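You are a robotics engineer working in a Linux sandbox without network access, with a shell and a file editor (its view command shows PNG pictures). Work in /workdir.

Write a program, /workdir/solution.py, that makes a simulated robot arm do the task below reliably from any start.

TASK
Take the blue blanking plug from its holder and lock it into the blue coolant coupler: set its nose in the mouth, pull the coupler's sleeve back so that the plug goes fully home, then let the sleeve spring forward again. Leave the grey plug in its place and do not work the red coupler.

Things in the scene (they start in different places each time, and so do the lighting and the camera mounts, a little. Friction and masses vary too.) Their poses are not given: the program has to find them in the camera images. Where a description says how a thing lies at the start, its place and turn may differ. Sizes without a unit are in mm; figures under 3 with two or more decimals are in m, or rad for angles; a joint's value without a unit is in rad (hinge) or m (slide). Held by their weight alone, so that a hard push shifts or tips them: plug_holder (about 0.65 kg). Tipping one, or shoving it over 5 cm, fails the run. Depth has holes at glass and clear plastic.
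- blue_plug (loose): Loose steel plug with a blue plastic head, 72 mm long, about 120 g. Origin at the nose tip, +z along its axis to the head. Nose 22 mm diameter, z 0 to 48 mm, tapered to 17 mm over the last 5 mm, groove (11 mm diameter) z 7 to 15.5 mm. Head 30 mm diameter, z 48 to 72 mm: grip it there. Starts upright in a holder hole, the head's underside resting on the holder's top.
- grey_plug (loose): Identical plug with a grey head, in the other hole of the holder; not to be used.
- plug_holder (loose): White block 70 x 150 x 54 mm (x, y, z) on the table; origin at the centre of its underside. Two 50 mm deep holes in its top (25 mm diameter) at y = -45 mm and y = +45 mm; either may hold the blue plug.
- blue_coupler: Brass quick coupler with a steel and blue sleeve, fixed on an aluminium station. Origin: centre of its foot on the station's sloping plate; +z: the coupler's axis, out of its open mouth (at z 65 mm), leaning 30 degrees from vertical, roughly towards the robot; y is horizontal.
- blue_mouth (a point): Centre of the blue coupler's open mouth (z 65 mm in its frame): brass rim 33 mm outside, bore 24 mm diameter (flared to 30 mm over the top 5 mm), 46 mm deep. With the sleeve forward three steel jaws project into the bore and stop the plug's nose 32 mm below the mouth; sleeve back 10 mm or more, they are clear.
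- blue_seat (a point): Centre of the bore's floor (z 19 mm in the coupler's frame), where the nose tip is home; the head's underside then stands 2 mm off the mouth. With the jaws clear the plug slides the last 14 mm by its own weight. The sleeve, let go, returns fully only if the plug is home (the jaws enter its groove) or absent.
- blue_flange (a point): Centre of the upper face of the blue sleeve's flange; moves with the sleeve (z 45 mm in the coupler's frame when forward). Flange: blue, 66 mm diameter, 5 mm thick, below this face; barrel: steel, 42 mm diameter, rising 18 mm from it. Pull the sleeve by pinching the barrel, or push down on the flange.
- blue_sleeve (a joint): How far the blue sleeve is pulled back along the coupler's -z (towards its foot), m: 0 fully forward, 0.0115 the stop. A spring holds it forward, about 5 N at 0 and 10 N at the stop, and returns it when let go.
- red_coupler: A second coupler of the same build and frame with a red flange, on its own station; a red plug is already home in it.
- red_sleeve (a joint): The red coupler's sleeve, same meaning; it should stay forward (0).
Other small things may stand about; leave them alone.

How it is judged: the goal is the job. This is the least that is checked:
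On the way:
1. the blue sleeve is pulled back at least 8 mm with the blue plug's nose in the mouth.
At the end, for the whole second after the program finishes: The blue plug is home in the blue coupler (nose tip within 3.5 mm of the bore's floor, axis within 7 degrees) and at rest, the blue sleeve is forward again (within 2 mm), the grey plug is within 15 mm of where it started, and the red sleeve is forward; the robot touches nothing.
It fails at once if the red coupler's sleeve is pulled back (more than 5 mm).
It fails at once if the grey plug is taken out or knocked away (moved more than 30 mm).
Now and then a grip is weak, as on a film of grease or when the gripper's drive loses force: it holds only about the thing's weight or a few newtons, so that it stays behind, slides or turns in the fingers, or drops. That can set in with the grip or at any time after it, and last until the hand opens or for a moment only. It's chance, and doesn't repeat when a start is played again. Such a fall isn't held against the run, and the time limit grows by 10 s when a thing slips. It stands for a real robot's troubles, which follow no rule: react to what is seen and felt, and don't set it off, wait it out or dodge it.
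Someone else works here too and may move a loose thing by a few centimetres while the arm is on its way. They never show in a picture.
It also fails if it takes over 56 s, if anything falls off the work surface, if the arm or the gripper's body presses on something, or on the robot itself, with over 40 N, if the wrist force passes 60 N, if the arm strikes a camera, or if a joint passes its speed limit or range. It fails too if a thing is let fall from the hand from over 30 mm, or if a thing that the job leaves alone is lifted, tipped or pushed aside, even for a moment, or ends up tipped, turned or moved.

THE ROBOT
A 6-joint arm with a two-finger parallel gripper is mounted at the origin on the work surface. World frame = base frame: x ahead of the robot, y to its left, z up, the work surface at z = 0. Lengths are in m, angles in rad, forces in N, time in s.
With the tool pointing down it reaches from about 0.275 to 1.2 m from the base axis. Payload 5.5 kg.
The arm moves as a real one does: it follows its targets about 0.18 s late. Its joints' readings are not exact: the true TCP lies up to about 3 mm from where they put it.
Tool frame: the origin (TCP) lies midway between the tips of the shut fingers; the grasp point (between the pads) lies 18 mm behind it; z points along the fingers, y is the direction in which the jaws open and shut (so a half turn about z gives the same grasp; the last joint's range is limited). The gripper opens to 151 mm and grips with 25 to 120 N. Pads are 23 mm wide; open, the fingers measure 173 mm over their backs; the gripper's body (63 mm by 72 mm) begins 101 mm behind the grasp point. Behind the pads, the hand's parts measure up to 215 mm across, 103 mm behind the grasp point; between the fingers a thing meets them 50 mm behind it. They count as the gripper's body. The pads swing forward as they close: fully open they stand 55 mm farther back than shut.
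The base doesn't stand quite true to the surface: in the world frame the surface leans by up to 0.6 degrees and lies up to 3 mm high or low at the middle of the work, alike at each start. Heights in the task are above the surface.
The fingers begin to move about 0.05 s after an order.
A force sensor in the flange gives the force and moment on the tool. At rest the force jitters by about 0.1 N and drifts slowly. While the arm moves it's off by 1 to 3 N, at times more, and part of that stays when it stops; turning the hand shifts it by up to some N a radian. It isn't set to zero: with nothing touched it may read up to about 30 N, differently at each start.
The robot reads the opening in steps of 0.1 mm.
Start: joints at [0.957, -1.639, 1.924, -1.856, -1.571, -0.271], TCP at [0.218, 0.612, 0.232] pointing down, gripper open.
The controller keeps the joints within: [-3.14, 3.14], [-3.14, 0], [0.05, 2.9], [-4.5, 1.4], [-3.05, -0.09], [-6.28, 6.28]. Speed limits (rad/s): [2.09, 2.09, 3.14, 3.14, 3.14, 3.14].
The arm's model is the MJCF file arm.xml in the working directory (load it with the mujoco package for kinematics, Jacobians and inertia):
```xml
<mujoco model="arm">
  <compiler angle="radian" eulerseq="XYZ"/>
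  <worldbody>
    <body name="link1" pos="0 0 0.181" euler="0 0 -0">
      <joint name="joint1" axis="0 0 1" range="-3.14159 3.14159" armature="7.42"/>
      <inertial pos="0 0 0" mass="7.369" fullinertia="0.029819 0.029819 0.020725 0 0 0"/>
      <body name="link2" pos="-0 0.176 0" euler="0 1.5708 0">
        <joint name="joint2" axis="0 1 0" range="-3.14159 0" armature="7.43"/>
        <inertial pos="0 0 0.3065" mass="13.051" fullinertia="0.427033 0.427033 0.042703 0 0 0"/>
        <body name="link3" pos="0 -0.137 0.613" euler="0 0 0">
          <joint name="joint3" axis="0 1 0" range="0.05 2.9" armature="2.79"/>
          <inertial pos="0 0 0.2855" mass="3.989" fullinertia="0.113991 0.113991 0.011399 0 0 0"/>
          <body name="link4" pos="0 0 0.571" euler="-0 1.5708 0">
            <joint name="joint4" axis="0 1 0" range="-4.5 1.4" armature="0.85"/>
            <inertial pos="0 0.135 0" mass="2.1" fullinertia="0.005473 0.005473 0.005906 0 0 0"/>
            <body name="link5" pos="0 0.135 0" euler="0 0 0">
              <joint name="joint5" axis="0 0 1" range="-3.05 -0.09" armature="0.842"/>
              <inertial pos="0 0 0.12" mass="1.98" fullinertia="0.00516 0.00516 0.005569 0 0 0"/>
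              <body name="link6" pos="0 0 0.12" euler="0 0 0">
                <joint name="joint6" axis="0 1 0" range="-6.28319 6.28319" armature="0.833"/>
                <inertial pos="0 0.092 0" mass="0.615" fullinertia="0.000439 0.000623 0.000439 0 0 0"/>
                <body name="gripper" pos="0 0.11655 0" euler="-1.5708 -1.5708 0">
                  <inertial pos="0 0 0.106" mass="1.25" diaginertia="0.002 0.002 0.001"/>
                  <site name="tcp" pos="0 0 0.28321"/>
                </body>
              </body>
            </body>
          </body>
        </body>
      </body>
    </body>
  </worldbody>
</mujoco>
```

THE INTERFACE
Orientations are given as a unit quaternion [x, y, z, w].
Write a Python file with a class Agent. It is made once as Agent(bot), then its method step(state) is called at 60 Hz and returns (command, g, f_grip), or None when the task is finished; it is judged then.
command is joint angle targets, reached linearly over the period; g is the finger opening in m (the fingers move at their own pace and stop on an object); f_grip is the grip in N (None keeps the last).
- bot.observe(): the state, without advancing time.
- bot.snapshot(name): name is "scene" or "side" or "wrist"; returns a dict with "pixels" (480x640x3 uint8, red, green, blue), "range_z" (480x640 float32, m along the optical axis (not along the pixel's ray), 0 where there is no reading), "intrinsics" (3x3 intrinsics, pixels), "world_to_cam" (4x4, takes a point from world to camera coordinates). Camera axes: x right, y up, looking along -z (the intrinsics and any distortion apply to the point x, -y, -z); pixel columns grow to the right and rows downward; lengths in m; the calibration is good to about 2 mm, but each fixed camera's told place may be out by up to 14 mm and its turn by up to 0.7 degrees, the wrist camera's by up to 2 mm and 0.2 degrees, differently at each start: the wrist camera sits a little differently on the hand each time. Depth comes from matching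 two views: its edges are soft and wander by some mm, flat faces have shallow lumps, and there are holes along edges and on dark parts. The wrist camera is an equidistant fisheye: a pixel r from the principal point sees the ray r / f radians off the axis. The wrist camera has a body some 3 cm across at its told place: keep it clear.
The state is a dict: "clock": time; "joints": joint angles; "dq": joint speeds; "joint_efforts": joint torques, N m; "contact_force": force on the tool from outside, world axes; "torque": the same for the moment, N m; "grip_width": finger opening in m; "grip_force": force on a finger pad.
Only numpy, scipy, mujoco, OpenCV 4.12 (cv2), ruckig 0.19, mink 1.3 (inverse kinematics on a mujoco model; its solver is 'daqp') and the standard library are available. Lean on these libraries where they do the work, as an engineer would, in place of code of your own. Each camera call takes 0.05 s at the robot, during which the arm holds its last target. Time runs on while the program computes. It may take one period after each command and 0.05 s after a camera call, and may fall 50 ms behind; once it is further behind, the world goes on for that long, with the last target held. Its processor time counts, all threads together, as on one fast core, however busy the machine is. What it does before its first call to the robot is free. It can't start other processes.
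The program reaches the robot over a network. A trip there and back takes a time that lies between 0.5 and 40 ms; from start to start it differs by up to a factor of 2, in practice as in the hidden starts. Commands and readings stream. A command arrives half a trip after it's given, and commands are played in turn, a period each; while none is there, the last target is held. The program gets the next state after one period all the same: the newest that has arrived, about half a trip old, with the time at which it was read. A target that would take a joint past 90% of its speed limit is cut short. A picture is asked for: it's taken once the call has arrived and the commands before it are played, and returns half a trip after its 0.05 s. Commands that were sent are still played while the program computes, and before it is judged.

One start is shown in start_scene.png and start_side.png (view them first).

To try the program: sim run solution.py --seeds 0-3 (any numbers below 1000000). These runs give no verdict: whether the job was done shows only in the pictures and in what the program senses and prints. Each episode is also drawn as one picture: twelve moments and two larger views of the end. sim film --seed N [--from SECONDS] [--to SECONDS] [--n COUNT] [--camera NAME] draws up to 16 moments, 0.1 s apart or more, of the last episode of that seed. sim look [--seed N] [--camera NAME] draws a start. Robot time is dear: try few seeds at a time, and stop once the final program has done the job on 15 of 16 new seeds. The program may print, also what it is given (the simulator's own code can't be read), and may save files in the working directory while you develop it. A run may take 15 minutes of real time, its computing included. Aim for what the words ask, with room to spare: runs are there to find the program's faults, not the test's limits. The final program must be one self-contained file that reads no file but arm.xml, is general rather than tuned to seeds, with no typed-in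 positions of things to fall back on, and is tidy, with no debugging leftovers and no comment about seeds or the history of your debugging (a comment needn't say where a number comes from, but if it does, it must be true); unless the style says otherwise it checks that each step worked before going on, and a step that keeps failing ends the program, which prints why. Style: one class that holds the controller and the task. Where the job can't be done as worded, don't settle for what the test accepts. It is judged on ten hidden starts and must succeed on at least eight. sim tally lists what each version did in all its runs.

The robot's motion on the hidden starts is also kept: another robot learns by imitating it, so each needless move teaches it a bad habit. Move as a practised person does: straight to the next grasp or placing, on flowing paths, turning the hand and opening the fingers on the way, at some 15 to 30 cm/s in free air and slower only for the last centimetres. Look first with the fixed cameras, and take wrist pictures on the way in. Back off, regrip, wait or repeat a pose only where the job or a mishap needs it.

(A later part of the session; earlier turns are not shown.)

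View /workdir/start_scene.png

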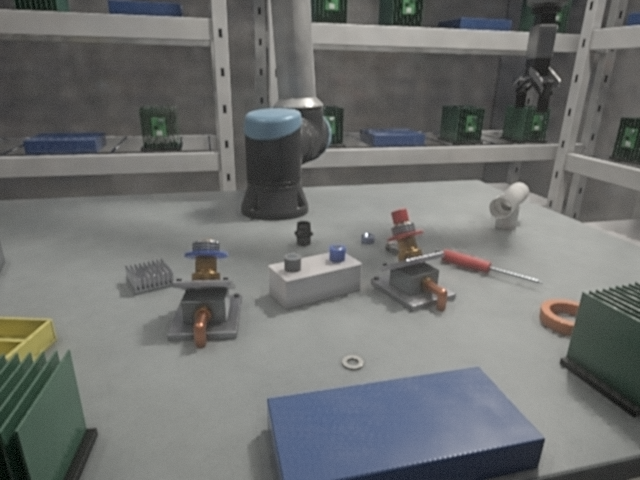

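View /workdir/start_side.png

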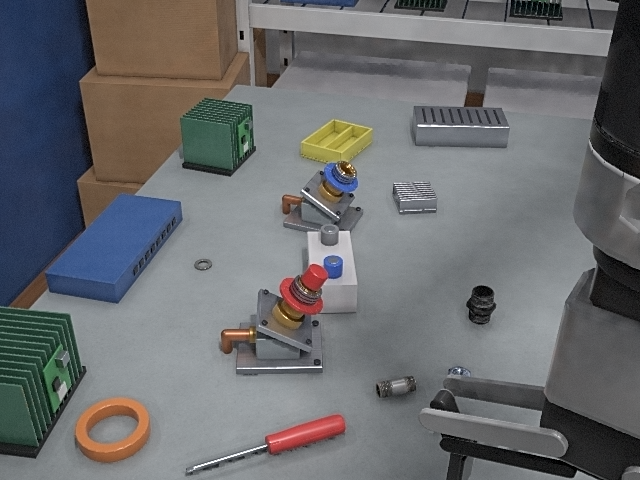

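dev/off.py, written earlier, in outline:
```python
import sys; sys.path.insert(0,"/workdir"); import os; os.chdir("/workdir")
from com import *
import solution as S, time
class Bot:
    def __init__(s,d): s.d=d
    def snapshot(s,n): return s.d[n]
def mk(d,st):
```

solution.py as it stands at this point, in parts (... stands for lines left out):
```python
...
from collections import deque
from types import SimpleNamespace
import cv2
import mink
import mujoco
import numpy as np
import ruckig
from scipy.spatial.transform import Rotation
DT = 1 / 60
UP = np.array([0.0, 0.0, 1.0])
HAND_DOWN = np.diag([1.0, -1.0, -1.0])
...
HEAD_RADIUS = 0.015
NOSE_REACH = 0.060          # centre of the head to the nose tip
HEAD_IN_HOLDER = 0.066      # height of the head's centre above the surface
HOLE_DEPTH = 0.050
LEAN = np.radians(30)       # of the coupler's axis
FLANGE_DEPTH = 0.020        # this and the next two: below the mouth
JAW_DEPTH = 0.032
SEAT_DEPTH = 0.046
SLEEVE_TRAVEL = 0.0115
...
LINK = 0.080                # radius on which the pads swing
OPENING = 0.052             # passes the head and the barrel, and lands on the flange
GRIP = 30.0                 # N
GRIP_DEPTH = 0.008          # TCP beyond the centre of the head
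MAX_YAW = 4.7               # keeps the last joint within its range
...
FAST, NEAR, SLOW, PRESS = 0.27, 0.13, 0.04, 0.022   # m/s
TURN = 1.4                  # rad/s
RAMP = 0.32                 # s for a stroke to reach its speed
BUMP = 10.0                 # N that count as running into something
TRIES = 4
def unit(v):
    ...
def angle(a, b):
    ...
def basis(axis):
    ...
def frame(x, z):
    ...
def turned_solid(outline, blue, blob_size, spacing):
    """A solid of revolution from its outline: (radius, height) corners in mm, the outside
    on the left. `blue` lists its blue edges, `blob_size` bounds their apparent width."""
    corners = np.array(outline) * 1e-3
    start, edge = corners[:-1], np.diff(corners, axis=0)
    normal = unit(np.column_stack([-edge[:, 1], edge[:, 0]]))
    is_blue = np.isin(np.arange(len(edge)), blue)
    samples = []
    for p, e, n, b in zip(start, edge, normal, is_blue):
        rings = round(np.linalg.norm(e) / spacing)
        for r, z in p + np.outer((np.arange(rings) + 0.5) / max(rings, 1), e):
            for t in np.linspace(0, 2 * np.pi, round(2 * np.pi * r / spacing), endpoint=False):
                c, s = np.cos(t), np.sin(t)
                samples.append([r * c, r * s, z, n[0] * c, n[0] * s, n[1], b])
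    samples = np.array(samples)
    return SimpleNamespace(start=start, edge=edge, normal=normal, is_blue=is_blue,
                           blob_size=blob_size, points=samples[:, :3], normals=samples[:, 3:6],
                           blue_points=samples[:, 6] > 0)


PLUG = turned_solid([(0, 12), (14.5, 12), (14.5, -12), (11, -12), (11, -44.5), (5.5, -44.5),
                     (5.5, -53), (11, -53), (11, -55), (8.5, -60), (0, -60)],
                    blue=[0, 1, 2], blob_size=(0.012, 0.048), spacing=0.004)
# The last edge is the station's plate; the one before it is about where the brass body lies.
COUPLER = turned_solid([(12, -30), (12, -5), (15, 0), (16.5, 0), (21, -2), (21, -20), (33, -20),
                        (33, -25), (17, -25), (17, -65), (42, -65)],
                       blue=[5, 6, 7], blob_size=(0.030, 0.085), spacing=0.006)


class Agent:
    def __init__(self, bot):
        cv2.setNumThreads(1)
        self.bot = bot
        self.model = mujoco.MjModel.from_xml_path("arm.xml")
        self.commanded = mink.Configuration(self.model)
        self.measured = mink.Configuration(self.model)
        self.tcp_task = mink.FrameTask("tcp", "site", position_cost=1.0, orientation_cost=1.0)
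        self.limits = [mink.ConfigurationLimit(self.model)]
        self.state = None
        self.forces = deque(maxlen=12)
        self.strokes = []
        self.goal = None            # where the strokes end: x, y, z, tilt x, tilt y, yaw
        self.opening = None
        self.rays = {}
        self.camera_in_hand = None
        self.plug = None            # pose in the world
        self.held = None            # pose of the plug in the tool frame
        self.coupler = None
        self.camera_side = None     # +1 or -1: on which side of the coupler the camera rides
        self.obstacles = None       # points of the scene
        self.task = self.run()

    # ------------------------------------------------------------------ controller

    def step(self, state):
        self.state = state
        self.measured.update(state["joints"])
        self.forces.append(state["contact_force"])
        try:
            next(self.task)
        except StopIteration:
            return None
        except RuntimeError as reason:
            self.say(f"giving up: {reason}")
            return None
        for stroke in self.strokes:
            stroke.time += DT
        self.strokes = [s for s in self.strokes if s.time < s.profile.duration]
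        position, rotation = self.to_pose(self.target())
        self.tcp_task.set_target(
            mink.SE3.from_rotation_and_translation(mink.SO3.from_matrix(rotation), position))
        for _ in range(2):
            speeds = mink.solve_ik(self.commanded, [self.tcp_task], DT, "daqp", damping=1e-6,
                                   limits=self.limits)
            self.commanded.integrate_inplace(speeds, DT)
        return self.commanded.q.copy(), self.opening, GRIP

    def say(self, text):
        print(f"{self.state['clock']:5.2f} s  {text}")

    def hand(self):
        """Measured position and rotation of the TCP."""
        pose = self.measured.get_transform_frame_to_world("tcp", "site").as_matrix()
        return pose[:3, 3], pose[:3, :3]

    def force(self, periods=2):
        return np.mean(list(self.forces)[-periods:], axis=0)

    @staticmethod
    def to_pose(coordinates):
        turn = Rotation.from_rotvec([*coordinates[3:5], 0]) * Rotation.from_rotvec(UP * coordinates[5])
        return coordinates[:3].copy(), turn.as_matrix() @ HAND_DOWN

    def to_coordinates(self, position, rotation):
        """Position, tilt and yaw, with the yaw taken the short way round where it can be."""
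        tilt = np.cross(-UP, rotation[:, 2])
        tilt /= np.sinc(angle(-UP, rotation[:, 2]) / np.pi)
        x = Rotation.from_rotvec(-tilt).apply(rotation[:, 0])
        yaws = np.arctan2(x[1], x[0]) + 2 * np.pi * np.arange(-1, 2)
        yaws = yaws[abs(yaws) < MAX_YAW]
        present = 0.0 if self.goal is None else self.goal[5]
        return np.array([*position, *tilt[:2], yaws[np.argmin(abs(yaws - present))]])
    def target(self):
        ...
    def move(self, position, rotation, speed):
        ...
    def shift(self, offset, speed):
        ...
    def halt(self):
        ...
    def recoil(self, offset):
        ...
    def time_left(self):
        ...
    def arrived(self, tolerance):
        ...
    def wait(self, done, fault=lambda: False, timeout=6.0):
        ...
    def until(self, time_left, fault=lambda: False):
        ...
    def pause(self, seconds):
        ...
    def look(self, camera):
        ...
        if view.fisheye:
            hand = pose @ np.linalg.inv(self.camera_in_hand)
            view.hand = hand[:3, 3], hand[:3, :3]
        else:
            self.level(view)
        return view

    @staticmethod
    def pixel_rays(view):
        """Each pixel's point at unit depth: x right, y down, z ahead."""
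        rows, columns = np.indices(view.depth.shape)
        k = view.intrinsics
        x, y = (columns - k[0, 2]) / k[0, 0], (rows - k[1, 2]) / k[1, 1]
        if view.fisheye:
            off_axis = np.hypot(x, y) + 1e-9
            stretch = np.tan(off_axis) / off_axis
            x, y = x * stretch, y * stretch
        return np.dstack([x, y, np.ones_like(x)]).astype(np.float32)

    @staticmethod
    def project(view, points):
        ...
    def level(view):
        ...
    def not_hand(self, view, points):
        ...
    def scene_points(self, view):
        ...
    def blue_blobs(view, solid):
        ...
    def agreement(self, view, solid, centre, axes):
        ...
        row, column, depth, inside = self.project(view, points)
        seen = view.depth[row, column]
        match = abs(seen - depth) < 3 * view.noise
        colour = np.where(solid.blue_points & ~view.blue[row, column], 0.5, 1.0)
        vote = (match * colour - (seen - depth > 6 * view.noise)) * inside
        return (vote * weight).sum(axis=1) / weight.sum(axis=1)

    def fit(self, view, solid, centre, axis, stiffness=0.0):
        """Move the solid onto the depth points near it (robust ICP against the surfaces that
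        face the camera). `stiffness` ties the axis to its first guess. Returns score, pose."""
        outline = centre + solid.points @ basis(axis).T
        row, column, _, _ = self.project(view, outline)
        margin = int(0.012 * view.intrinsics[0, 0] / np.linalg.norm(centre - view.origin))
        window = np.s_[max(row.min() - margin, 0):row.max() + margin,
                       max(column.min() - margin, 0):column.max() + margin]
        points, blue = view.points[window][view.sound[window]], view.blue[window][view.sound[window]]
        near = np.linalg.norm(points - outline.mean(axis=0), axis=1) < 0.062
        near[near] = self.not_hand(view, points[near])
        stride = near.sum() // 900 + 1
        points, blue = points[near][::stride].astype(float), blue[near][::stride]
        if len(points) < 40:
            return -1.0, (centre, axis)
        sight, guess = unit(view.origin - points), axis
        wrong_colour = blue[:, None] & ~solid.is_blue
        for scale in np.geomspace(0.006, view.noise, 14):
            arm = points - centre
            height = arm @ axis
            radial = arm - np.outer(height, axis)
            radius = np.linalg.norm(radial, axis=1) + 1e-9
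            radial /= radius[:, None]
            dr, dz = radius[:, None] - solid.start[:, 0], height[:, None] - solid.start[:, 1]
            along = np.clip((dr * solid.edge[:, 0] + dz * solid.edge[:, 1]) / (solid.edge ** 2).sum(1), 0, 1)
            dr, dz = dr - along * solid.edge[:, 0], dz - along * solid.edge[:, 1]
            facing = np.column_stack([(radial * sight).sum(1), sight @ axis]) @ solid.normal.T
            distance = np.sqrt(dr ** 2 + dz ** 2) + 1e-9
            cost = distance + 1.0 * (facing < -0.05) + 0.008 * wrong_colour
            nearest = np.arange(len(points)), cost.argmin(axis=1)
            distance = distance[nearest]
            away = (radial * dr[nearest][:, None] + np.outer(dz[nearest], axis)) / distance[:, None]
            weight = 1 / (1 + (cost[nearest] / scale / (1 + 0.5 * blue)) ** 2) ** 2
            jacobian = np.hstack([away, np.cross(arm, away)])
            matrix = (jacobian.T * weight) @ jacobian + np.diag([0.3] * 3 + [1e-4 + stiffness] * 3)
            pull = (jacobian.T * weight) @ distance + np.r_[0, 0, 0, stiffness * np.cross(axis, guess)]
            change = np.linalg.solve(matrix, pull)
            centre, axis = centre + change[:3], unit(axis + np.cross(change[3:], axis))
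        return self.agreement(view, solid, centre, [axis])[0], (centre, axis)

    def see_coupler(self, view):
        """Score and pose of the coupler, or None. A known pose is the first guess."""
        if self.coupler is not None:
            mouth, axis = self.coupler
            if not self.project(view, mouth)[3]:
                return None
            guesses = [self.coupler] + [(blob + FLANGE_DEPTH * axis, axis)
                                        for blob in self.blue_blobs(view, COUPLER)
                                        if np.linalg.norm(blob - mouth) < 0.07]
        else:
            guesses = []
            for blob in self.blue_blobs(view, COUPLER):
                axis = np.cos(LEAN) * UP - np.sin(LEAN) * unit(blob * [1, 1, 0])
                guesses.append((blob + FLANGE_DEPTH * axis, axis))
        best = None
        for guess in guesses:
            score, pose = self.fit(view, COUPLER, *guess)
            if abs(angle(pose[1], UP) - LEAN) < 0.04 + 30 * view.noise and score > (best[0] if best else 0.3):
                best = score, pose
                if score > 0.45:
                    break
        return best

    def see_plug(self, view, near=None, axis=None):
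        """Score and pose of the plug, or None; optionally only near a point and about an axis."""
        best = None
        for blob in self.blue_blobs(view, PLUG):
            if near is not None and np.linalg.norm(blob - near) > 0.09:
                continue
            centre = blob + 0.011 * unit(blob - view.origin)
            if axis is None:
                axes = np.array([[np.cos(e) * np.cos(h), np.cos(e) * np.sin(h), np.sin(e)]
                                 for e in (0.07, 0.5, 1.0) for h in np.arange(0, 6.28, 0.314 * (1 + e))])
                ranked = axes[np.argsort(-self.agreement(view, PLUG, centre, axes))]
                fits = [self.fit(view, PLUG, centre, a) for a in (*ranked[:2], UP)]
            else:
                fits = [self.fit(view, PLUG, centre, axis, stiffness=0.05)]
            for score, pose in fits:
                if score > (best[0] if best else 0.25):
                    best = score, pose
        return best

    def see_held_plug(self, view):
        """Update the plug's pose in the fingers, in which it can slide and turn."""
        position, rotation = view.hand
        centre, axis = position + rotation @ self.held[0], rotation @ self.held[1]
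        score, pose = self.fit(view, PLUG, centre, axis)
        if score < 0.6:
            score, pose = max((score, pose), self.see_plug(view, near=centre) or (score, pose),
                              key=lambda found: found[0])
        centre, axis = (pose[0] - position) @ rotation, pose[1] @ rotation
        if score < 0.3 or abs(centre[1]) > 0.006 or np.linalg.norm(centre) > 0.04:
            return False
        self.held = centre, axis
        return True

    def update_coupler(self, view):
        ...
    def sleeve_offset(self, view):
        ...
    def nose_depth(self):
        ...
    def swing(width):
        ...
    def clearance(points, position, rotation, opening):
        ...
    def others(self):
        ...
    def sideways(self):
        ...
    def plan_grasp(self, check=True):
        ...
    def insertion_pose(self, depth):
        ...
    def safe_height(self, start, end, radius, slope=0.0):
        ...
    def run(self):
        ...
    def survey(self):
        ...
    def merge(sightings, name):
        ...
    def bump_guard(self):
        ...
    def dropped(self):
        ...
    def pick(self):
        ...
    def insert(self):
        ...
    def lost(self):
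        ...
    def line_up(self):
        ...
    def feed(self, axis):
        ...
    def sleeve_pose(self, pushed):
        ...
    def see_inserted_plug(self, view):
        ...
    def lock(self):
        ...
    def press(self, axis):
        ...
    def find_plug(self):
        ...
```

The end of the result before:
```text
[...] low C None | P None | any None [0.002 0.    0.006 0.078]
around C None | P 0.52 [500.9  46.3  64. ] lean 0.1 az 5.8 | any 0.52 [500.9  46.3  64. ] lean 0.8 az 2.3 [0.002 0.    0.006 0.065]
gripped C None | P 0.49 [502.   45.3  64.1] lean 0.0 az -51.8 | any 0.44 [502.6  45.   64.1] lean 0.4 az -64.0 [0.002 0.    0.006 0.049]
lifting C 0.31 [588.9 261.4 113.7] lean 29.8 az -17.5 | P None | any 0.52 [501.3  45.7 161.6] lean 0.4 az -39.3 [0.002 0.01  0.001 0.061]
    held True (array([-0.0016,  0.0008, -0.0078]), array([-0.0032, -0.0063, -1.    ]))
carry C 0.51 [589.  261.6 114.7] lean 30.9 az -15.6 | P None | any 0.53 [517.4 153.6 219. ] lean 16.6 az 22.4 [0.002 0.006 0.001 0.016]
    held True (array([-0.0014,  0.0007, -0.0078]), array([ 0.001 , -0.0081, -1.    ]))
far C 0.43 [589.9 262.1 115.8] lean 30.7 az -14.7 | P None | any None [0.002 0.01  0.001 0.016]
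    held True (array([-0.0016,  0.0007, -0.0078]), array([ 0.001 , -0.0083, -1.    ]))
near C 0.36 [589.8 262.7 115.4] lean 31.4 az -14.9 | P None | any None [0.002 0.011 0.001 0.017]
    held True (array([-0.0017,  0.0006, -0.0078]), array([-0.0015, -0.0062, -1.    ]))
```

```bash
cd /workdir/dev; cat > o2.py <<'E'
from off import *
for i in (3,4):
    d=pickle.load(open(f"dev/data/s{i}.pkl","rb")); a=mk(d,d["state"]); a.survey()
    log,pics=pickle.load(open(f"dev/data/e{i}.pkl","rb"))
    for tag,n,p,st,af in pics[1:9]:
        a.bot.d={"wrist":p}; a.state=st; v=a.look("wrist")
        for b in a.blue_blobs(v,S.PLUG):
            c=b+.011*S.unit(b-v.origin); print(tag,c.round(4),a.agreement(v,S.PLUG,c,[S.UP]),pr(a.fit(v,S.PLUG,c,S.UP,.05)))
for i in range(14):
    d=pickle.load(open(f"dev/data/s{i}.pkl","rb")); a=mk(d,d["state"]); v=a.look("scene")
    for b in a.blue_blobs(v,S.COUPLER):
        ax=.866*S.UP-.5*S.unit(b*[1,1,0]); print(i,b,pr(a.fit(v,S.COUPLER,b+.02*ax,ax)))
E
OMP_NUM_THREADS=1 python o2.py
```

```text
 0.00 s  plug at [0.516 0.028 0.065], mouth at [ 0.491 -0.091  0.116]
way1.2 [0.5222 0.0229 0.0691] [0.2735] 0.46 [522.6  19.6  69. ] lean 0.0 az 86.8
way1.2 [0.8268 0.0417 0.0088] [0.0692] -0.03 [821.9  41.8   9.7] lean 0.0 az 121.2
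way1.2 [ 0.4957 -0.0945  0.0849] [-0.5537] -0.34 [506.2 -87.   80.2] lean 0.1 az 59.2
way1.2 [0.3005 0.1811 0.0043] [-0.1498] -0.10 [299.8 176.9   6. ] lean 0.0 az 59.9
way0.8 [0.5221 0.023  0.0698] [0.1195] 0.48 [522.3  18.8  68.5] lean 0.1 az 111.3
way0.4 [0.5226 0.0205 0.0688] [0.2873] 0.50 [521.3  18.5  67.7] lean 0.1 az 69.6
high [0.5226 0.0174 0.0686] [0.4174] 0.22 [526.   18.   67.6] lean 0.0 az 19.2
down [0.5231 0.0173 0.0682] [0.4265] 0.17 [526.4  18.2  67.2] lean 0.0 az -3.0
low [0.5242 0.0186 0.0681] [0.2715] 0.36 [523.4  18.1  66.9] lean 0.1 az -95.5
low [0.3013 0.1666 0.0018] [-0.0417] 0.21 [295.9 169.9   5.3] lean 0.0 az -57.5
low [ 0.5185 -0.1118  0.1132] [-0.1281] 0.00 [524.1 -98.  106.5] lean 0.1 az 165.5
around [0.5253 0.0187 0.068 ] [0.1887] 0.49 [522.4  17.2  66.6] lean 0.1 az -3.6
around [0.3012 0.1661 0.0041] [-0.018] 0.19 [296.6 169.1   5.2] lean 0.0 az 112.2
gripped [0.5243 0.0151 0.0681] [0.329] 0.38 [523.5  15.1  66.7] lean 0.1 az -0.0
gripped [0.3013 0.1669 0.0031] [0.0096] 0.22 [296.7 169.6   5.2] lean 0.1 az 4.5
 0.00 s  plug at [0.496 0.043 0.065], mouth at [0.591 0.254 0.116]
way1.2 [0.5009 0.0504 0.0663] [0.3115] 0.41 [501.7  47.3  65.9] lean 0.0 az -6.4
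way0.8 [0.501  0.0505 0.0672] [0.1695] 0.50 [501.5  47.1  65.6] lean 0.0 az 17.8
way0.4 [0.595  0.2392 0.0889] [0.0127] 0.02 [595.  242.9  92.9] lean 0.1 az -169.4
way0.4 [0.5014 0.05   0.0663] [0.1757] 0.38 [500.   47.8  64.8] lean 0.1 az 41.8
high [0.6015 0.2434 0.0952] [0.1595] 0.07 [600.6 240.8  96.9] lean 0.2 az -153.4
high [0.5017 0.0468 0.0657] [0.2736] 0.15 [503.9  49.5  64.5] lean 0.1 az 44.4
high [0.3038 0.1705 0.0005] [-0.0767] -0.00 [299.7 169.8   2.9] lean 0.0 az 41.9
down [0.5955 0.2434 0.0922] [0.0819] -0.03 [597.5 240.5  94.9] lean 0.2 az -165.7
down [0.5017 0.0476 0.0654] [0.323] 0.14 [504.7  48.7  64.3] lean 0.1 az -21.4
down [ 0.303   0.173  -0.0011] [-0.0743] 0.12 [297.  170.    2.7] lean 0.1 az -24.9
low [0.5852 0.2453 0.0851] [-0.3111] -0.09 [592.9 241.8  86.7] lean 0.1 az 92.8
low [0.5032 0.0479 0.0654] [0.1968] 0.19 [501.7  49.6  64.2] lean 0.0 az 29.9
low [ 0.8282 -0.1246  0.0107] [0.0194] 0.20 [ 835.  -122.2   14.1] lean 0.1 az -37.2
low [ 0.3015  0.1695 -0.0009] [-0.0553] 0.14 [297.2 170.    2.3] lean 0.1 az 10.3
low [0.2887 0.1819 0.0063] [-0.305] 0.17 [295.6 170.3   3. ] lean 0.0 az 18.4
around [0.5039 0.0476 0.0654] [0.1934] 0.52 [500.9  46.3  64. ] lean 0.1 az 5.8
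around [0.5793 0.2514 0.0797] [-0.454] -0.40 [581.  238.9  76.5] lean 0.1 az -57.1
around [0.3022 0.1693 0.0001] [-0.0434] 0.18 [296.3 171.2   2.7] lean 0.1 az -34.4
around [0.2889 0.1831 0.0066] [-0.3043] 0.19 [296.8 171.2   2.7] lean 0.0 az -1.0
gripped [0.5058 0.0448 0.0655] [0.2318] 0.49 [502.   45.3  64.1] lean 0.0 az -51.8
gripped [0.5795 0.2505 0.0801] [-0.4752] -0.41 [581.2 237.8  77.1] lean 0.1 az -58.7
gripped [ 0.302   0.1693 -0.0003] [-0.0205] 0.21 [296.6 171.3   2.6] lean 0.1 az 14.3
0 [0.5605 0.1911 0.1108] -0.31 [556.9 191.1 118.2] lean 31.0 az -0.8
1 [ 0.6407 -0.1625  0.1107] -0.41 [ 637.4 -160.4  128.5] lean 23.9 az 14.8
2 [0.6679 0.1168 0.1102] -0.38 [667.7 118.6 129.5] lean 21.2 az -10.8
3 [ 0.5295 -0.1059  0.111 ] -0.35 [ 523.8 -103.   126.2] lean 25.0 az 5.3
4 [0.6094 0.2463 0.1106] -0.33 [601.8 246.6 121.4] lean 30.4 az -13.2
5 [ 0.59   -0.0572  0.1113] -0.39 [587.2 -61.1 129.1] lean 20.2 az -3.7
6 [0.5869 0.204  0.1114] -0.36 [581.  203.4 120.7] lean 32.1 az -4.5
7 [ 0.5959 -0.0944  0.1115] -0.41 [591.1 -89.  127.5] lean 25.2 az -8.3
9 [ 0.6792 -0.1027  0.1114] -0.39 [675.8 -98.4 128.7] lean 24.2 az 8.9
11 [0.633  0.0865 0.1121] -0.43 [626.8  83.  125.7] lean 27.1 az -13.9
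12 [ 0.6579 -0.1084  0.1111] -0.33 [ 652.1 -112.9  127.7] lean 24.0 az -6.8
```

```bash
cd /workdir; python - <<'E'
s=open("solution.py").read()
s=s.replace("""        near[near] = self.not_hand(view, points[near])
""","""        near[near] = self.not_hand(view, points[near])
        near[near] = blue[near] | ~self.on_floor(points[near, 2], centre[2] - 0.006)
""")
s=s.replace("""    def fit(self, view""","""    @staticmethod
    def on_floor(heights, ceiling):
        \"\"\"Mask of the heights that lie on a broad level face below the ceiling.\"\"\"
        layer = np.clip((ceiling - heights) / 0.0015 + 1, 0, 99).astype(int)
        broad = np.bincount(layer, minlength=100) > 0.08 * len(heights)
        broad[0] = False
        return (np.convolve(broad, [1, 1, 1], "same") > 0)[layer] & (layer > 0)

    def fit(self, view""")
s=s.replace("""                guesses.append((blob + FLANGE_DEPTH * axis, axis))
""","""                beyond = unit(blob - view.origin)
                guesses += [(blob + FLANGE_DEPTH * axis + d * beyond, axis) for d in (0.0, 0.025)]
""")
open("solution.py","w").write(s)
E
cd dev; OMP_NUM_THREADS=1 python off.py | grep -v "   t " | cut -c1-190
```

```text
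0 side C 0.65 [530.2 216.  113.7] lean 29.6 az -11.5 | P ['0.40 [534.3 -52.9  63.8] lean ']
0 scene C 0.52 [532.  211.8 116.7] lean 30.8 az -25.8 | P ['0.39 [534.  -59.5  65.4] lean ', '0.41 [555.1 198.5 102. ] lean ']
 0.00 s  plug at [ 0.534 -0.056  0.065], mouth at [0.531 0.214 0.115]
1 side C 0.59 [ 604.5 -157.6  116.9] lean 26.8 az 16.6 | P ['0.48 [489.7   7.8  65.2] lean ']
1 scene C 0.43 [ 606.6 -162.7  119.8] lean 28.2 az 14.8 | P ['0.40 [ 633.8 -159.2  101.8] le', '0.31 [493.3   5.3  65.2] lean ']
 0.00 s  plug at [0.491 0.007 0.065], mouth at [ 0.606 -0.16   0.118]
2 side C 0.60 [653.5 134.9 116.1] lean 30.1 az -4.4 | P ['0.53 [551.   21.5  64.9] lean ']
2 scene C 0.38 [638.9 130.1 119.9] lean 28.8 az -13.8 | P ['0.40 [539.4  13.3  66.1] lean ', '0.41 [665.9 120.8 100.4] lean ']
 0.00 s  plug at [0.545 0.017 0.065], mouth at [0.646 0.132 0.118]
3 side C 0.54 [491.5 -91.2 115.8] lean 29.8 az 4.9 | P ['0.44 [515.7  32.   64.9] lean ', '0.12 [285.9 186.5   7.2] lean ']
3 scene C 0.58 [ 494.5 -102.1  115.5] lean 31.7 az 3.0 | P ['0.36 [516.3  24.   65.2] lean ', '0.41 [ 521.5 -102.   103.1] le']
 0.00 s  plug at [0.516 0.028 0.065], mouth at [ 0.493 -0.097  0.116]
4 side C 0.66 [590.6 253.9 115.6] lean 30.0 az -3.0 | P ['0.52 [499.4  38.5  66.4] lean ', '0.29 [294.5 165.1   2.9] lean ', '0.28 [294.3 164.8   2.9] lean ']
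4 scene C 0.53 [578.4 264.7 117.8] lean 30.1 az -14.2 | P ['0.41 [493.   47.   64.7] lean ', '0.43 [602.2 255.2 105.3] lean ']
 0.00 s  plug at [0.496 0.043 0.066], mouth at [0.585 0.259 0.117]
5 side C 0.61 [553.4 -46.  115.6] lean 29.7 az -6.5 | P ['0.39 [448.2 -78.   65.4] lean ']
5 scene C 0.52 [559.2 -47.7 114.5] lean 36.2 az -6.0 | P ['0.44 [587.3 -54.  101.3] lean ', '0.38 [453.2 -78.2  66.4] lean ']
 0.00 s  plug at [ 0.451 -0.078  0.066], mouth at [ 0.556 -0.047  0.115]
6 side C 0.60 [552.2 228.1 116.1] lean 28.9 az -0.6 | P ['0.43 [548.6  88.4  63.8] lean ']
6 scene C 0.44 [556.2 218.7 117.8] lean 32.5 az -6.1 | P ['0.35 [554.9  76.7  65.5] lean ', '0.41 [581.1 210.9 103.6] lean ', '0.22 [ 906.2 -115.6   28.3] le']
 0.00 s  plug at [0.552 0.083 0.065], mouth at [0.554 0.223 0.117]
7 side C 0.58 [569.4 -83.1 115.1] lean 32.4 az -6.7 | P ['0.46 [505.4   0.9  65.7] lean ']
7 scene C 0.49 [561.5 -86.  114.6] lean 35.2 az -9.8 | P ['0.41 [500.2   1.3  65.5] lean ', '0.42 [587.8 -90.5 103.7] lean ']
 0.00 s  plug at [0.503 0.001 0.066], mouth at [ 0.565 -0.085  0.115]
8 side C 0.64 [530.5  57.3 115.3] lean 31.2 az 13.0 | P ['0.38 [ 504.5 -175.9   63.8] le', '0.21 [286.4 165.3   2.9] lean ']
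8 scene C None | P ['0.33 [ 517.1 -162.6   64.4] le', '0.40 [569.3  69.3 103.4] lean ']
 0.00 s  plug at [ 0.511 -0.169  0.064], mouth at [0.53  0.057 0.115]
9 side C 0.61 [664.9 -95.1 115.9] lean 29.8 az 14.9 | P ['0.51 [569.6 -53.6  65.1] lean ']
9 scene C 0.47 [645.  -99.5 119.3] lean 29.8 az 8.9 | P ['0.37 [672.4 -99.  102.5] lean ', '0.14 [553.7 -62.1  65.7] lean ']
 0.00 s  plug at [ 0.57  -0.054  0.065], mouth at [ 0.655 -0.097  0.118]
10 side C 0.57 [672.6 108.1 114.2] lean 30.4 az -3.6 | P ['0.47 [423.   73.7  64.7] lean ']
10 scene C None | P ['0.35 [696.5  98.7 103.1] lean ', '0.31 [424.6  74.7  65.1] lean ']
 0.00 s  plug at [0.424 0.074 0.065], mouth at [0.673 0.108 0.114]
11 side C 0.59 [622.8 104.1 116.3] lean 27.8 az -9.3 | P ['0.51 [476.9 119.3  64. ] lean ']
11 scene C 0.44 [602.3  99.7 120.6] lean 27.4 az -17.7 | P ['0.42 [628.   89.7 102.4] lean ', '0.40 [460.7 114.5  64.8] lean ']
 0.00 s  plug at [0.469 0.117 0.064], mouth at [0.613 0.102 0.118]
12 side C 0.62 [635.1 -96.6 116. ] lean 28.8 az -5.4 | P ['0.36 [581.   15.3  65. ] lean ']
12 scene C 0.60 [ 624.3 -102.8  117.7] lean 29.5 az -10.9 | P ['0.42 [570.8   8.4  65.2] lean ', '0.36 [ 651.2 -107.9  101.7] le']
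 0.00 s  plug at [0.576 0.012 0.065], mouth at [ 0.63  -0.1    0.117]
13 side C 0.60 [680.6 -87.9 115.4] lean 30.1 az -1.1 | P ['0.41 [572.9 -56.1  65.5] lean ']
13 scene C None | P ['0.38 [696.8 -87.  102. ] lean ', '0.17 [559.9 -52.2  66.8] lean ']
 0.00 s  plug at [ 0.566 -0.054  0.066], mouth at [ 0.681 -0.088  0.115]
 0.00 s  plug at [0.516 0.028 0.065], mouth at [ 0.493 -0.097  0.116]
way1.2 C None | P 0.46 [522.6  19.6  69. ] lean 0.0 az 92.3 | any 0.46 [522.6  19.6  69. ] lean 0.6 az 110.1 [0.007 0.    0.006 0.068]
way0.8 C 0.57 [ 501.7 -105.5  118.5] lean 29.9 az 2.9 | P 0.49 [522.3  18.8  68.4] lean 0.0 az 6.9 | any 0.49 [522.3  18.8  68.4] lean 0.4 az 17.1 [0.003 0.007 0.006 0.019]
way0.4 C 0.59 [ 501.1 -106.3  117.9] lean 30.1 az 3.4 | P 0.49 [521.2  18.2  67.8] lean 0.2 az 47.5 | any 0.50 [521.2  18.3  67.8] lean 1.4 az 44.2 [0.002 0.007 0.006 0.019]
high C 0.57 [ 500.7 -107.   117.5] lean 30.6 az 2.5 | P 0.49 [521.8  16.4  67.6] lean 0.1 az 78.1 | any 0.50 [521.8  16.4  67.6] lean 0.4 az 77.3 [0.003 0.008 0.007 0.02 ]
down C 0.58 [ 500.6 -107.2  117.1] lean 30.8 az 2.9 | P 0.52 [521.6  17.4  67.2] lean 0.2 az 14.6 | any 0.52 [521.6  17.2  67.1] lean 1.5 az 29.0 [0.003 0.008 0.006 0.018]
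low C 0.60 [ 500.8 -106.8  117. ] lean 30.5 az 2.5 | P 0.51 [521.7  17.8  66.9] lean 0.2 az -20.9 | any 0.50 [521.8  17.9  66.9] lean 1.0 az -26.6 [0.003 0.008 0.007 0.061]
around C 0.60 [ 500.9 -106.5  116.9] lean 30.3 az 3.0 | P 0.52 [521.9  17.6  66.8] lean 0.1 az 33.1 | any 0.53 [521.9  17.6  66.8] lean 0.5 az 43.7 [0.003 0.009 0.007 0.04 ]
gripped C 0.60 [ 500.8 -106.3  116.9] lean 30.2 az 2.6 | P 0.51 [522.3  17.2  66.7] lean 0.2 az -69.6 | any 0.48 [522.3  17.3  66.7] lean 1.4 az -71.4 [0.002 0.009 0.007 0.04 ]
lifting C 0.59 [ 500.8 -106.7  117.5] lean 30.0 az 2.4 | P None | any 0.50 [522.   17.1 164.3] lean 0.8 az -105.7 [0.002 0.008 0.001 0.038]
    held True (array([-0.0014,  0.0008, -0.0077]), array([ 0.0013, -0.0137, -0.9999]))
carry C 0.54 [ 500.1 -107.3  117.6] lean 30.5 az 2.7 | P None | any 0.50 [488.4 -14.1 227.6] lean 10.5 az -12.3 [0.002 0.008 0.001 0.038]
    held True (array([-0.0014,  0.0007, -0.0077]), array([ 0.0004, -0.0158, -0.9999]))
far C 0.48 [ 498.1 -107.   117.7] lean 30.3 az 3.4 | P None | any None [0.002 0.008 0.002 0.02 ]
    held True (array([-0.0014,  0.0005, -0.0077]), array([ 0.006 , -0.0144, -0.9999]))
near C 0.43 [ 498.1 -106.7  117.3] lean 30.6 az 2.9 | P None | any None [0.002 0.013 0.002 0.04 ]
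    held True (array([-0.0015,  0.0005, -0.0077]), array([ 0.0042, -0.0109, -0.9999]))
 0.00 s  plug at [0.496 0.043 0.066], mouth at [0.585 0.259 0.117]
way1.2 C 0.47 [589.3 263.2 115.7] lean 30.5 az -14.2 | P 0.43 [501.8  47.1  66.1] lean 0.1 az -52.1 | any 0.42 [501.8  47.1  66.2] lean 1.7 az -35.9 [0.008 0.007 0.006 0.019]
way0.8 C 0.40 [589.4 261.9 115.5] lean 31.0 az -14.9 | P 0.51 [501.5  47.   65.7] lean 0.0 az -22.2 | any 0.51 [501.4  47.   65.7] lean 0.7 az -15.5 [0.003 0.013 0.006 0.019]
way0.4 C None | P 0.45 [501.4  46.3  65. ] lean 0.2 az 90.2 | any 0.48 [501.4  46.3  64.9] lean 2.0 az 87.4 [0.002 0.012 0.006 0.04 ]
high C 0.40 [589.3 261.5 113.9] lean 30.5 az -18.1 | P 0.43 [500.7  44.5  64.6] lean 0.1 az 6.3 | any 0.43 [500.7  44.5  64.6] lean 0.5 az 1.0 [0.003 0.014 0.007 0.061]
down C 0.33 [588.7 261.2 113.6] lean 29.9 az -16.7 | P 0.49 [500.7  45.5  64.2] lean 0.1 az -15.2 | any 0.50 [500.5  45.7  64.3] lean 0.4 az -33.1 [0.003 0.014 0.007 0.058]
low C None | P 0.49 [500.9  45.7  64.2] lean 0.2 az 43.4 | any 0.50 [500.9  45.7  64.3] lean 1.0 az 45.2 [0.003 0.014 0.007 0.094]
around C None | P 0.52 [500.8  46.1  64.2] lean 0.1 az -4.3 | any 0.53 [500.8  46.1  64.1] lean 0.5 az -75.2 [0.003 0.    0.007 0.08 ]
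gripped C None | P 0.50 [501.2  45.7  64.1] lean 0.2 az -23.8 | any 0.50 [501.3  45.7  64.1] lean 1.1 az -37.5 [0.003 0.    0.008 0.063]
lifting C 0.31 [588.9 261.4 113.7] lean 29.8 az -17.5 | P None | any 0.52 [501.3  45.7 161.6] lean 0.4 az -39.3 [0.003 0.014 0.002 0.078]
    held True (array([-0.0016,  0.0008, -0.0078]), array([-0.0032, -0.0063, -1.    ]))
carry C 0.51 [588.8 261.4 114.9] lean 30.6 az -15.2 | P None | any 0.53 [517.4 153.6 219. ] lean 16.6 az 22.4 [0.003 0.008 0.001 0.02 ]
    held True (array([-0.0014,  0.0007, -0.0078]), array([ 0.001 , -0.0081, -1.    ]))
far C 0.43 [589.8 262.1 115.7] lean 30.6 az -14.9 | P None | any None [0.003 0.013 0.002 0.021]
    held True (array([-0.0016,  0.0007, -0.0078]), array([ 0.001 , -0.0083, -1.    ]))
near C 0.37 [589.8 262.6 115.5] lean 31.2 az -15.0 | P None | any None [0.002 0.013 0.002 0.02 ]
    held True (array([-0.0017,  0.0006, -0.0078]), array([-0.0015, -0.0062, -1.    ]))
```

```bash
cd /workdir; python - <<'E'
s=open("solution.py").read()
s=s.replace("""            if near is not None and np.linalg.norm(blob - near) > 0.09:
                continue
""","""            height = (blob - mouth) @ coupler_axis
            on_flange = (abs(height + FLANGE_DEPTH) < 0.008 + 4 * view.noise
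                         and np.linalg.norm(blob - mouth - height * coupler_axis) < 0.035 + 4 * view.noise)
            if on_flange or near is not None and np.linalg.norm(blob - near) > 0.09:
                continue
""")
s=s.replace("""        best = None
        for blob in self.blue_blobs(view, PLUG):
""","""        best, (mouth, coupler_axis) = None, self.coupler
        for blob in self.blue_blobs(view, PLUG):
""")
s=s.replace("if score > (best[0] if best else 0.25):","if score > (best[0] if best else 0.28) and pose[0][2] > 0.008:")
s=s.replace("        if score < 0.6:\n","        if score < 0.42:\n")
open("solution.py","w").write(s)
E
cat > dev/wrap.py <<'E'

import pickle, time, os
_A=Agent
class _Bot:
    def __init__(s,b,a): s.b=b; s.a=a
    def snapshot(s,n):
        p=s.b.snapshot(n); s.a.pics.append(("%.2f"%s.a.state["clock"],n,p,s.a.state,dict(plug=s.a.plug,coupler=s.a.coupler,held=s.a.held))); return p
def _pr(f): return "None" if not f else "%.2f %s %s"%(f[0],(f[1][0]*1e3).round(1),f[1][1].round(3))
class Agent(_A):
    def __init__(s,bot):
        s.pics=[]; s.log=[]; super().__init__(_Bot(bot,s))
    def step(s,st):
        r=super().step(st)
        if r is None:
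            f="/workdir/dev/data/run_%d.pkl"%time.time_ns(); pickle.dump((s.log,s.pics,s.coupler),open(f,"wb")); print("LOG",f); return None
        r=s.inject(r)
        s.log.append((st,r[0],s.target(),r[1])); return r
    def inject(s,r): return r
    def see_plug(s,*a,**k):
        f=super().see_plug(*a,**k); s.say("   plug "+_pr(f)); return f
    def see_coupler(s,*a):
        f=super().see_coupler(*a); s.say("   coupler "+_pr(f)); return f
    def see_held_plug(s,v):
        f=super().see_held_plug(v); s.say("   held %s "%f+_pr((s.agreement(v,PLUG,v.hand[0]+v.hand[1]@s.held[0],[v.hand[1]@s.held[1]])[0],s.held))); return f
    def see_inserted_plug(s,v):
        f=super().see_inserted_plug(v); s.say("   inserted %s sleeve %s"%(f,s.sleeve_offset(v))); return f
E
cat > dev/go.sh <<'E'
#!/bin/bash
# usage: go.sh seeds [inject file]
cd /workdir; cat solution.py dev/wrap.py $2 > dev/logged.py
sim run dev/logged.py --seeds $1 > dev/out.txt; cat dev/out.txt | grep -v LOG
awk '/^seed .*:/{s=$2} /LOG/{print s,$2}' dev/out.txt | while read s f; do mv $f dev/data/r${s%:}.pkl; done
E
chmod +x dev/go.sh; dev/go.sh 3-4
```

```text
seed 3: ran (11.92 s)
  peaks (forces smoothed over 0.04 s; joint_speed as a share of its limit): {'wrist_N': 30.68, 'joint_speed': 0.75}
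  printed:
     0.00 s     coupler 0.54 [491.5 -91.2 115.8] [-0.496 -0.042  0.868]
     0.00 s     coupler 0.54 [ 494.4 -101.8  115.2] [-0.542 -0.022  0.84 ]
     0.00 s  plug at [0.516 0.028 0.065], mouth at [ 0.493 -0.097  0.115]
     2.58 s     plug 0.40 [520.5  16.   67.7] [ 0.    -0.001  1.   ]
     2.67 s     coupler None
     2.95 s     plug 0.41 [519.1  17.2  67.2] [-0.001  0.002  1.   ]
     4.22 s  plug gripped
     5.50 s     held True 0.53 [-0.1  0.5 -6.8] [ 0.013 -0.006 -1.   ]
     5.50 s     coupler 0.48 [ 497.6 -107.4  116.6] [-0.508 -0.021  0.861]
     5.77 s     held True 0.53 [-0.3  0.4 -6.8] [-0.006 -0.01  -1.   ]
     5.77 s     coupler 0.45 [ 497.2 -106.7  116.4] [-0.502 -0.013  0.865]
     7.47 s  plug set in the mouth
     7.95 s     inserted 0.03228921718591615 sleeve 0.00045770145370052986
     9.50 s     inserted 0.04691456829598329 sleeve 0.012274103000691015
     9.50 s  sleeve held back with 10 N, plug home
    10.54 s     inserted 0.046132121635425224 sleeve 0.0002232360416118788
    10.54 s  locked: nose 46.1 mm deep, sleeve 0.2 mm back
seed 4: ran (12.85 s)
  peaks (forces smoothed over 0.04 s; joint_speed as a share of its limit): {'wrist_N': 17.39, 'joint_speed': 0.32}
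  printed:
     0.00 s     coupler 0.66 [590.6 253.9 115.6] [-0.499  0.026  0.866]
     0.00 s     coupler 0.46 [578.5 264.8 116.1] [-0.559  0.127  0.82 ]
     0.00 s  plug at [0.496 0.042 0.066], mouth at [0.585 0.259 0.116]
     2.51 s     plug None
     2.51 s  the plug is not where it was
     2.92 s     plug 0.38 [499.4  47.2  64.7] [-0.028 -0.002  1.   ]
     3.08 s     plug 0.42 [499.7  47.   64.8] [-0.019 -0.009  1.   ]
     3.08 s  plug found at [0.5   0.047 0.065], axis [-0.02 -0.01  1.  ]
     3.30 s     plug 0.46 [500.   46.9  64.6] [ 0.001 -0.002  1.   ]
     3.38 s     coupler None
     3.67 s     plug 0.50 [500.6  46.9  64.4] [-0.001 -0.002  1.   ]
     4.93 s  plug gripped
     6.57 s     held True 0.54 [ 0.7  0.7 -7. ] [ 0.005 -0.008 -1.   ]
     6.57 s     coupler 0.47 [590.2 263.2 116.1] [-0.488  0.13   0.863]
     6.83 s     held True 0.54 [ 0.5  0.6 -7.1] [ 0.01  -0.004 -1.   ]
     6.83 s     coupler 0.44 [589.6 263.5 116.2] [-0.489  0.118  0.864]
     8.52 s  plug set in the mouth
     9.00 s     inserted 0.03224176077248467 sleeve 0.0003569051858812525
    10.47 s     inserted 0.0462847504461683 sleeve 0.011711214771037811
    10.47 s  sleeve held back with 9 N, plug home
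    11.48 s     inserted 0.04600979883275535 sleeve 0.00010160226866249428
    11.48 s  locked: nose 46.0 mm deep, sleeve 0.1 mm back
seed 3 drawn, picture: /workdir/pics/film_18_3.png
seed 4 drawn, picture: /workdir/pics/film_18_4.png
2 run
```

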